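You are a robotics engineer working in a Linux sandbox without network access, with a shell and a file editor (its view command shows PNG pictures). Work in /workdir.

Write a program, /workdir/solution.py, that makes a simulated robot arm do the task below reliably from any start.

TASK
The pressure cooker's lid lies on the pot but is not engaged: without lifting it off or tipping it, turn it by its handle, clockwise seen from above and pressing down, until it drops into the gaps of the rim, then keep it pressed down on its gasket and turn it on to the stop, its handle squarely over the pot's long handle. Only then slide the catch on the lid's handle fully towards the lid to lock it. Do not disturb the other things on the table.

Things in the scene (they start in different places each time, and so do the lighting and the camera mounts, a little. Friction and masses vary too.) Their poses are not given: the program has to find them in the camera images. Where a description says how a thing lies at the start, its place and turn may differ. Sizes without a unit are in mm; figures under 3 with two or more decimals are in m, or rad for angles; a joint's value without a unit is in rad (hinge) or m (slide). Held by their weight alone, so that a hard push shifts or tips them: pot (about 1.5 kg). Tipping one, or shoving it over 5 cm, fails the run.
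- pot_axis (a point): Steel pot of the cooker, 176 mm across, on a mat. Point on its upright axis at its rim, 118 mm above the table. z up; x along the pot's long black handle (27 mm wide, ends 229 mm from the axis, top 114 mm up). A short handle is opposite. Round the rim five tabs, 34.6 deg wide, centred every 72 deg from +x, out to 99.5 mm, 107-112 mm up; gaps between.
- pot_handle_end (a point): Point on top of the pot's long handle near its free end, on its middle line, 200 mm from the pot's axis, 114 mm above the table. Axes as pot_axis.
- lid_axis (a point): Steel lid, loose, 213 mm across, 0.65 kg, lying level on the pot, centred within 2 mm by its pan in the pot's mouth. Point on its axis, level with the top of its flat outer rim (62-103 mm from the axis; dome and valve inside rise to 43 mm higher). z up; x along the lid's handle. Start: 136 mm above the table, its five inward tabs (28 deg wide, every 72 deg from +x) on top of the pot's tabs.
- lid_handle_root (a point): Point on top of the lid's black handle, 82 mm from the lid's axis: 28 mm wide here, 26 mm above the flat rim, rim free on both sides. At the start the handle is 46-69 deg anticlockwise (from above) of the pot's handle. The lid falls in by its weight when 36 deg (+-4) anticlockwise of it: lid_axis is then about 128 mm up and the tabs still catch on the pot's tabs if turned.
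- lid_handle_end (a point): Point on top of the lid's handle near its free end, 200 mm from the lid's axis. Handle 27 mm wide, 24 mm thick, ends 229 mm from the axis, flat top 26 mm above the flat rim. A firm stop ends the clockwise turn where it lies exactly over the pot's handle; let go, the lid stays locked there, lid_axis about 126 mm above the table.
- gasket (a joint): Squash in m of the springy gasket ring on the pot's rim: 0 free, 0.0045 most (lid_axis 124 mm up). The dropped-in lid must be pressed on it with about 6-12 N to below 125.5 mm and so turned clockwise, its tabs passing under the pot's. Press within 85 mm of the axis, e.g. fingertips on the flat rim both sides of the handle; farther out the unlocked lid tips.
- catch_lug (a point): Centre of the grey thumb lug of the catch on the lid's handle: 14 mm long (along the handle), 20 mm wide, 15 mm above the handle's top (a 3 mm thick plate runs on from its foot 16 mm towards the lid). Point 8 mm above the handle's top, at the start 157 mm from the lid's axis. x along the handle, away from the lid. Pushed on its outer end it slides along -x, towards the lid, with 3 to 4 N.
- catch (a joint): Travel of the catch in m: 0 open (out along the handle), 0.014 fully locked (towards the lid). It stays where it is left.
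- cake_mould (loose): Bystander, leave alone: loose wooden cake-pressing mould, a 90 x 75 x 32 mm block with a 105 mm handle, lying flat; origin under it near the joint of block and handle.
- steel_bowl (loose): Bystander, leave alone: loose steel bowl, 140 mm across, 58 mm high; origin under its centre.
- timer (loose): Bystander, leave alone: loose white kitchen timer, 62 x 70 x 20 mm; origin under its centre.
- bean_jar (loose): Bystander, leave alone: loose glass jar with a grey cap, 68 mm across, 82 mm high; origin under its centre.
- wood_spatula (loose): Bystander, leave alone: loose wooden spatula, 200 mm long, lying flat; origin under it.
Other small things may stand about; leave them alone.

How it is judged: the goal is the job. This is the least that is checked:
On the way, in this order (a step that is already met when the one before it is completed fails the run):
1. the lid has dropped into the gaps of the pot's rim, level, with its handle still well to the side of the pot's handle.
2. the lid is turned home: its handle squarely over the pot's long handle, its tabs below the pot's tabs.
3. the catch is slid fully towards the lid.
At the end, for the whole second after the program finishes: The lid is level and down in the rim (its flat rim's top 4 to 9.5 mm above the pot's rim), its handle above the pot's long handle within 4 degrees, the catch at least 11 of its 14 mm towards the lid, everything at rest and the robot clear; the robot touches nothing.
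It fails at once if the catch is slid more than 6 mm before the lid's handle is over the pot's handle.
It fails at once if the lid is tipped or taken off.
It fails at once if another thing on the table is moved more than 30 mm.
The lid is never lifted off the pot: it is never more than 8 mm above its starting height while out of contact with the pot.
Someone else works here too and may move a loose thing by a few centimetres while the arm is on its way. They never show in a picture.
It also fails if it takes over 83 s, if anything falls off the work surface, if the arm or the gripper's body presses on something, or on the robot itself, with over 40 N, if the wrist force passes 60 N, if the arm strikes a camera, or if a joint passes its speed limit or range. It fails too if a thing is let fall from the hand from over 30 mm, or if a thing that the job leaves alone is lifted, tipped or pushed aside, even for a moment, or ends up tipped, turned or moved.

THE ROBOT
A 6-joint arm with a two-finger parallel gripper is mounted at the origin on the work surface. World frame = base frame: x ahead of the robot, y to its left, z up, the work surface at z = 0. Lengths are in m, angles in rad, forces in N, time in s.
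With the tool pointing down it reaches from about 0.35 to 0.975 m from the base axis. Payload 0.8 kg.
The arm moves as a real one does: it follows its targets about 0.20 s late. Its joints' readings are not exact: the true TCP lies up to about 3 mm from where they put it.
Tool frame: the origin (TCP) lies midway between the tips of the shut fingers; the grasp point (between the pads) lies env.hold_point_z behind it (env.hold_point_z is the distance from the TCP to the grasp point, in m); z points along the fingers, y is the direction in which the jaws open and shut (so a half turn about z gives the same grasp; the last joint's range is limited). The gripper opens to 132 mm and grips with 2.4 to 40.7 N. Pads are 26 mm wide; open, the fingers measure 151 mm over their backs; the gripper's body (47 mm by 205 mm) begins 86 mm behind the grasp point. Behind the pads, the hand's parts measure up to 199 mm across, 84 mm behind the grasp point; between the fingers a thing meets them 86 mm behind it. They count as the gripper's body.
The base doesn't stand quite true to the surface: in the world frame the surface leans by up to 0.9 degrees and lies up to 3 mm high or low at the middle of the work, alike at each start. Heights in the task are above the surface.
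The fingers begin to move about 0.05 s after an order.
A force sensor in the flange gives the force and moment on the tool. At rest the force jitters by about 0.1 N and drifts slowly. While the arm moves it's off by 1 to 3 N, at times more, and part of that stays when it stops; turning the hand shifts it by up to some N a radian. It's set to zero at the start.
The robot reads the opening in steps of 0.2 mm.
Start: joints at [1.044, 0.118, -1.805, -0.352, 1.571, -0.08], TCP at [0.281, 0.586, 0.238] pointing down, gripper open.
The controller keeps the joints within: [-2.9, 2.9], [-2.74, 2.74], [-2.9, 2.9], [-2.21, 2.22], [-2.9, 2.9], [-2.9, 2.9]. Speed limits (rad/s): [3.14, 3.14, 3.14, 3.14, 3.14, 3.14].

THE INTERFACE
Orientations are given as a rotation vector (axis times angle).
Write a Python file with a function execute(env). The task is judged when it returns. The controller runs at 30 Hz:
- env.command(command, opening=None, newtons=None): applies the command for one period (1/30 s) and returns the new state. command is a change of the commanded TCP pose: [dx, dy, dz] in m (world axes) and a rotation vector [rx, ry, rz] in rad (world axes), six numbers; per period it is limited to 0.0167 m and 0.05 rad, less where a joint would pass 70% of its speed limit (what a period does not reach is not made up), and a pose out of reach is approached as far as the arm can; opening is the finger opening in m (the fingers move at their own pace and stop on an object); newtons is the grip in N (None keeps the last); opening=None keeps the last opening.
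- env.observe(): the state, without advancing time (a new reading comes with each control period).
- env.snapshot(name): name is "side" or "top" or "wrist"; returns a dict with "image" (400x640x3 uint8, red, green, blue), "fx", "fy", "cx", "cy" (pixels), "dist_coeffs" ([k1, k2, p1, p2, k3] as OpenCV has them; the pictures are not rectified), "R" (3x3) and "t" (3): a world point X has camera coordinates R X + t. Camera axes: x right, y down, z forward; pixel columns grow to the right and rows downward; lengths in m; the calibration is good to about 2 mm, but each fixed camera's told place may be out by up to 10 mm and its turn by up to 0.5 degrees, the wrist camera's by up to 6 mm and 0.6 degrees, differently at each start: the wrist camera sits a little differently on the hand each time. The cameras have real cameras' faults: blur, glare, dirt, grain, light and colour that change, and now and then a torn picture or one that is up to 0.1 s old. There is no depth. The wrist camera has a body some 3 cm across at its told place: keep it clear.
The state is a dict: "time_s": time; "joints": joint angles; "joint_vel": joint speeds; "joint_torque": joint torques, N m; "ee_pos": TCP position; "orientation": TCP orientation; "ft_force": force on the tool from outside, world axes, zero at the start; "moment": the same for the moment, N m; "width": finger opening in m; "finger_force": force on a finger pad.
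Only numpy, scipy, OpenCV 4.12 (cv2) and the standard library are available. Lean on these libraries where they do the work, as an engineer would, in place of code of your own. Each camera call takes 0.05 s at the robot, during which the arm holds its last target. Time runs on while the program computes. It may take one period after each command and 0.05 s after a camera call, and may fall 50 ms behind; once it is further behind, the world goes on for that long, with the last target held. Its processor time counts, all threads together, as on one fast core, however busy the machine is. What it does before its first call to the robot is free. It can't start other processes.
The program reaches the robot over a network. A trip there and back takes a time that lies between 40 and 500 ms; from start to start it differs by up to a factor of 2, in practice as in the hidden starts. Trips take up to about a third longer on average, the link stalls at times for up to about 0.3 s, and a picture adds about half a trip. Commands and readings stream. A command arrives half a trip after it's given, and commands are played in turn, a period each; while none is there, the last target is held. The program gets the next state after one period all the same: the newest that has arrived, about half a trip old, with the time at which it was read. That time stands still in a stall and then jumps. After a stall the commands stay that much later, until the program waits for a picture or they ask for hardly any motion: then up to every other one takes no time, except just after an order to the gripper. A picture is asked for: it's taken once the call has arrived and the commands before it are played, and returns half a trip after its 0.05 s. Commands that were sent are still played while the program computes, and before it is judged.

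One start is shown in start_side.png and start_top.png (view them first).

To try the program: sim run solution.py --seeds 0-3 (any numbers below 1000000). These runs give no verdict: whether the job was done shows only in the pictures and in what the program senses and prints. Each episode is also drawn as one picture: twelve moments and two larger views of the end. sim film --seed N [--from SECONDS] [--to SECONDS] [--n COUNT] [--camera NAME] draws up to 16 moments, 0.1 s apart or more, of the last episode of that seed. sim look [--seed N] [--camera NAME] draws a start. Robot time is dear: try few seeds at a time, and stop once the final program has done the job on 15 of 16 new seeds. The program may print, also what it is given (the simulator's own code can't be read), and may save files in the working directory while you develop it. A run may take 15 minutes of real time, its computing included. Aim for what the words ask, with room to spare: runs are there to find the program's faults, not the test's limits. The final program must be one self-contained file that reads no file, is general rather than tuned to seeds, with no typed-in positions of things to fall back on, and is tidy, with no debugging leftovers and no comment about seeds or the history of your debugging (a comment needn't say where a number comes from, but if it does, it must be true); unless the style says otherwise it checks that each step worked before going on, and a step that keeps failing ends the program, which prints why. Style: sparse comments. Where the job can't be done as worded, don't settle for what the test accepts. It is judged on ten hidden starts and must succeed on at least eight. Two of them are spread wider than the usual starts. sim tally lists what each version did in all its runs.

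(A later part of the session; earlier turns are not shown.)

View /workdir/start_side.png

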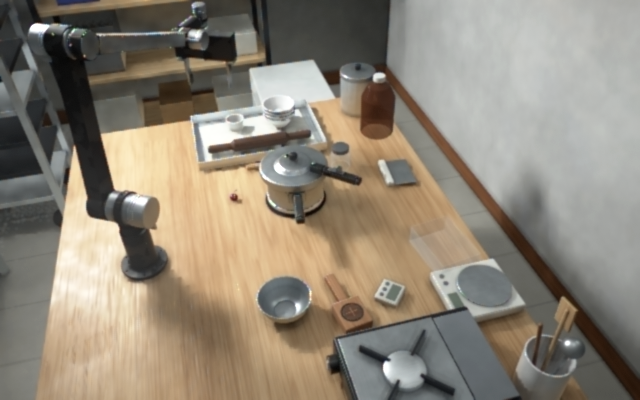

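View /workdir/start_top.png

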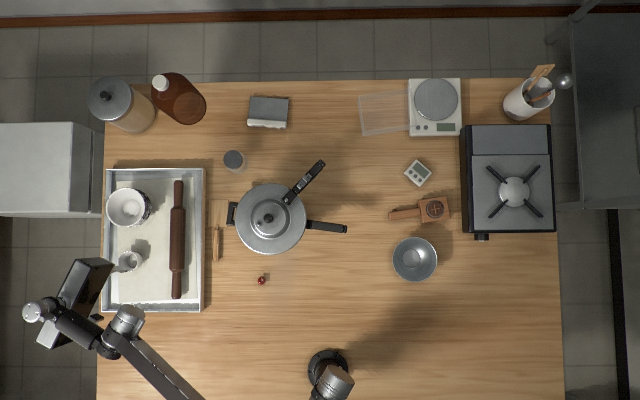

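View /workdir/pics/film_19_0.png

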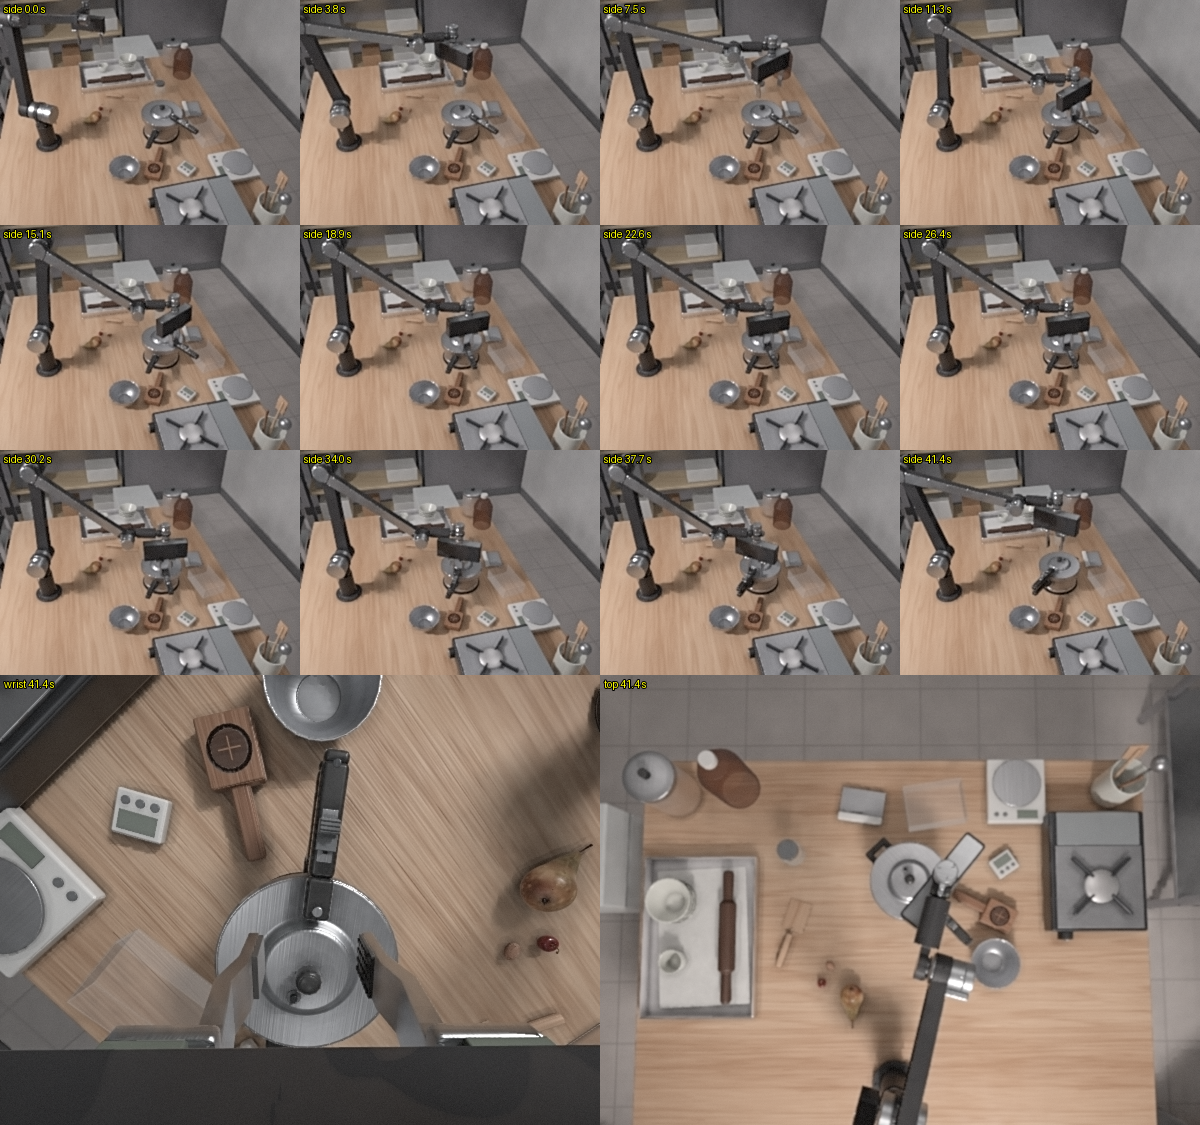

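```bash
cd /workdir; cat > pl3.py <<'E'
import glob,pickle,sys,numpy as np
from scipy.spatial.transform import Rotation as Ro
np.set_printoptions(precision=2,suppress=True,linewidth=200,floatmode='fixed')
for f in sys.argv[1:]:
  SC,shots,log=pickle.load(open(f,'rb')); sc=SC[0]; print(f)
  L=[l for l in log if 'turn_' in l[0]]
  for i in range(0,len(L)-9,10):
    o=[]
    for tag,p,f0,s in L[i:i+10]:
        d=s['ee_pos'][:2]-sc[:2]; r=np.hypot(*d); a=np.degrees((np.arctan2(d[1],d[0])-sc[4]+np.pi)%(2*np.pi)-np.pi); d/=r; M=np.array([[d[0],d[1],0],[-d[1],d[0],0],[0,0,1]])
        F=M@s['ft_force']; m=M@s['moment']
        o.append(np.r_[s['time_s'],a,F,m,m[2]+r*F[1],s['joint_torque'][5]])
    print(np.mean(o,0))
E
python3 pl3.py data/r_215848797.pkl data/r_215843996.pkl; sim film --seed 1 --from 22 --to 35 --n 12 --camera wrist
```

```text
data/r_215848797.pkl
[26.22 33.36 13.46 -1.19  4.69 -0.06 -0.47 -0.11 -0.20  0.02]
[26.56 33.00 13.90 -0.95  4.86  0.11 -0.55 -0.07 -0.15  0.01]
[26.86 32.96 14.53  0.82  4.58  0.48 -0.67 -0.05  0.02  0.06]
[27.19 32.74 14.47  2.32  5.26  0.67 -0.69 -0.07  0.11  0.05]
[27.56 32.59 14.05  3.00  7.25  0.50 -0.59 -0.06  0.18  0.03]
[27.89 32.59 13.95  1.56 11.94 -0.09 -0.40 -0.08  0.04 -0.01]
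[28.23 32.63 13.39  1.13 16.20 -0.46 -0.30 -0.13 -0.04 -0.04]
[28.47 32.63 13.27  1.53 16.80 -0.40 -0.34 -0.13 -0.00 -0.02]
[28.89 32.63 13.40  2.29 16.06 -0.34 -0.38 -0.08  0.10  0.14]
[29.23 32.61 13.89  3.01 15.17 -0.20 -0.43 -0.04  0.21  0.18]
[29.56 31.47 13.89  2.57 14.92 -0.25 -0.51  0.14  0.35  0.39]
[29.89 28.70 13.40  1.25 16.80 -0.53 -0.54  0.25  0.35  0.53]
[30.18 26.51 14.13  1.28 17.32 -0.57 -0.57  0.26  0.37  0.55]
[30.56 24.40 14.27  1.92 16.65 -0.53 -0.61  0.26  0.42  0.54]
[30.89 22.29 14.30  1.97 16.66 -0.44 -0.62  0.24  0.39  0.51]
[31.23 19.90 14.04  3.19 15.31 -0.31 -0.60  0.19  0.44  0.45]
[31.56 17.49 13.88  3.40 15.18 -0.22 -0.59  0.16  0.43  0.41]
[31.85 15.40 13.63  4.04 15.30 -0.17 -0.59  0.14  0.47  0.38]
[32.22 12.69 13.71  4.22 14.69 -0.13 -0.57  0.14  0.48  0.38]
[32.56 10.34 13.74  4.67 14.29 -0.08 -0.55  0.13  0.51  0.36]
[32.89  7.98 13.62  4.22 14.73 -0.09 -0.55  0.13  0.47  0.37]
[33.22  6.02 12.82  5.56 14.12  0.02 -0.50  0.11  0.57  0.33]
[33.56  4.51 12.68  5.96 13.25  0.09 -0.47  0.10  0.58  0.30]
[33.89  3.35 13.07  6.26 13.17  0.14 -0.47  0.09  0.60  0.30]
[34.23  2.30 12.87  5.99 13.46  0.12 -0.47  0.10  0.59  0.31]
[34.56  1.26 12.80  5.99 13.92  0.11 -0.49  0.12  0.61  0.33]
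[34.89  0.23 12.44  6.04 13.74  0.10 -0.49  0.13  0.62  0.33]
[35.22 -0.79 12.61  6.01 12.93  0.12 -0.48  0.13  0.63  0.33]
[35.56 -1.65 12.86  6.97 12.39  0.26 -0.46  0.18  0.75  0.38]
[35.89 -2.59 13.12  6.50 13.05  0.22 -0.48  0.18  0.72  0.40]
[36.22 -3.52 12.32  6.87 13.39  0.22 -0.46  0.20  0.77  0.40]
[36.56 -4.45 12.32  6.55 12.69  0.19 -0.45  0.19  0.74  0.40]
[36.89 -5.38 12.29  7.04 12.82  0.21 -0.45  0.19  0.78  0.39]
data/r_215843996.pkl
[21.18 35.60 -6.71 -2.36  4.30 -0.19  0.37 -0.01 -0.20  0.12]
[21.52 35.25 -5.79 -1.94  4.58 -0.13  0.13  0.10 -0.06  0.23]
[21.86 35.29 -4.53 -2.17  4.83 -0.15 -0.13  0.13 -0.05  0.25]
[22.19 35.35 -2.93 -1.38  6.03 -0.13 -0.36  0.08 -0.03  0.19]
[22.52 35.24 -2.68 -0.49  8.35 -0.18 -0.32  0.05  0.01  0.15]
[22.86 35.20 -3.45 -0.21 10.85 -0.31 -0.10  0.06  0.04  0.10]
[23.19 35.19 -3.16  0.83 12.24 -0.29 -0.20  0.06  0.12  0.08]
[23.52 35.18 -2.89  0.83 12.44 -0.29 -0.24  0.12  0.18  0.25]
[23.85 35.18 -2.58  0.63 12.26 -0.31 -0.28  0.22  0.28  0.37]
[24.19 35.16 -2.86  0.28 12.33 -0.34 -0.23  0.26  0.29  0.42]
[24.52 34.15 -5.15 -1.72 13.55 -0.59  0.17  0.32  0.18  0.51]
[24.86 32.75 -4.83 -1.86 13.45 -0.61  0.12  0.37  0.22  0.58]
[25.19 30.77 -4.68 -1.24 13.63 -0.60  0.09  0.38  0.28  0.58]
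[25.52 28.64 -5.16 -1.25 13.23 -0.61  0.12  0.33  0.23  0.54]
[25.85 26.37 -5.10 -0.74 13.34 -0.63  0.13  0.32  0.26  0.52]
[26.19 24.02 -5.28 -1.52 13.21 -0.66  0.15  0.29  0.17  0.51]
[26.52 21.59 -5.65 -1.84 13.32 -0.70  0.15  0.29  0.15  0.51]
[26.82 19.45 -5.89 -2.34 14.13 -0.72  0.13  0.27  0.09  0.51]
[27.19 17.33 -5.55 -1.90 13.31 -0.72  0.12  0.27  0.12  0.50]
[27.52 15.21 -5.83 -1.74 13.30 -0.71  0.08  0.26  0.12  0.48]
[27.85 12.85 -5.69 -1.34 13.59 -0.70  0.03  0.25  0.14  0.47]
[28.19 10.44 -4.96 -1.47 13.31 -0.68 -0.01  0.23  0.12  0.46]
[28.51  8.18 -4.82 -2.02 13.30 -0.67 -0.06  0.21  0.05  0.44]
[28.86  6.21 -5.03 -1.24 12.47 -0.58 -0.12  0.19  0.09  0.41]
[29.19  4.72 -5.06 -0.81 12.50 -0.53 -0.18  0.18  0.12  0.38]
[29.52  3.57 -5.04 -1.12 12.93 -0.54 -0.19  0.16  0.07  0.38]
[29.85  2.54 -5.07 -1.85 12.99 -0.57 -0.18  0.16  0.01  0.39]
[30.19  1.54 -5.64 -2.00 13.07 -0.58 -0.19  0.16  0.00  0.40]
[30.52  0.52 -5.71 -1.18 13.15 -0.59 -0.17  0.18  0.09  0.40]
[30.86 -0.50 -5.51 -1.60 13.23 -0.61 -0.17  0.18  0.05  0.41]
[31.19 -1.39 -5.10 -1.70 12.74 -0.51 -0.24  0.20  0.06  0.43]
[31.52 -2.26 -5.07 -2.06 12.80 -0.44 -0.30  0.24  0.07  0.47]
[31.86 -3.22 -5.81 -2.14 12.83 -0.46 -0.27  0.24  0.07  0.48]
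[32.19 -4.19 -5.66 -2.27 13.07 -0.47 -0.26  0.25  0.07  0.48]
[32.52 -5.16 -5.98 -2.41 13.56 -0.48 -0.27  0.24  0.04  0.48]
picture: /workdir/pics/part_0_1.png
```

View /workdir/pics/part_0_1.png

```bash
cd /workdir; cat > ba.py <<'E'
import pickle,sys,cv2,numpy as np
T=[]
for f in sys.argv[1:]:
    SC,shots,log=pickle.load(open(f,'rb')); tops=[s for n,_,s in shots if n=='top']
    s=tops[0]; c=s['R']@np.r_[SC[0][:2],.13]+s['t']; u=int(c[0]/c[2]*s['fx']+s['cx']); v=int(c[1]/c[2]*s['fy']+s['cy'])
    T.append(np.hstack([cv2.resize(t['image'][v-90:v+90,u-70:u+110,::-1],None,fx=4,fy=4,interpolation=cv2.INTER_CUBIC) for t in (tops[0],tops[-1])]))
cv2.imwrite('m.png',np.vstack(T))
E
python3 ba.py data/r_215848797.pkl data/r_215843996.pkl
```

View /workdir/m.png

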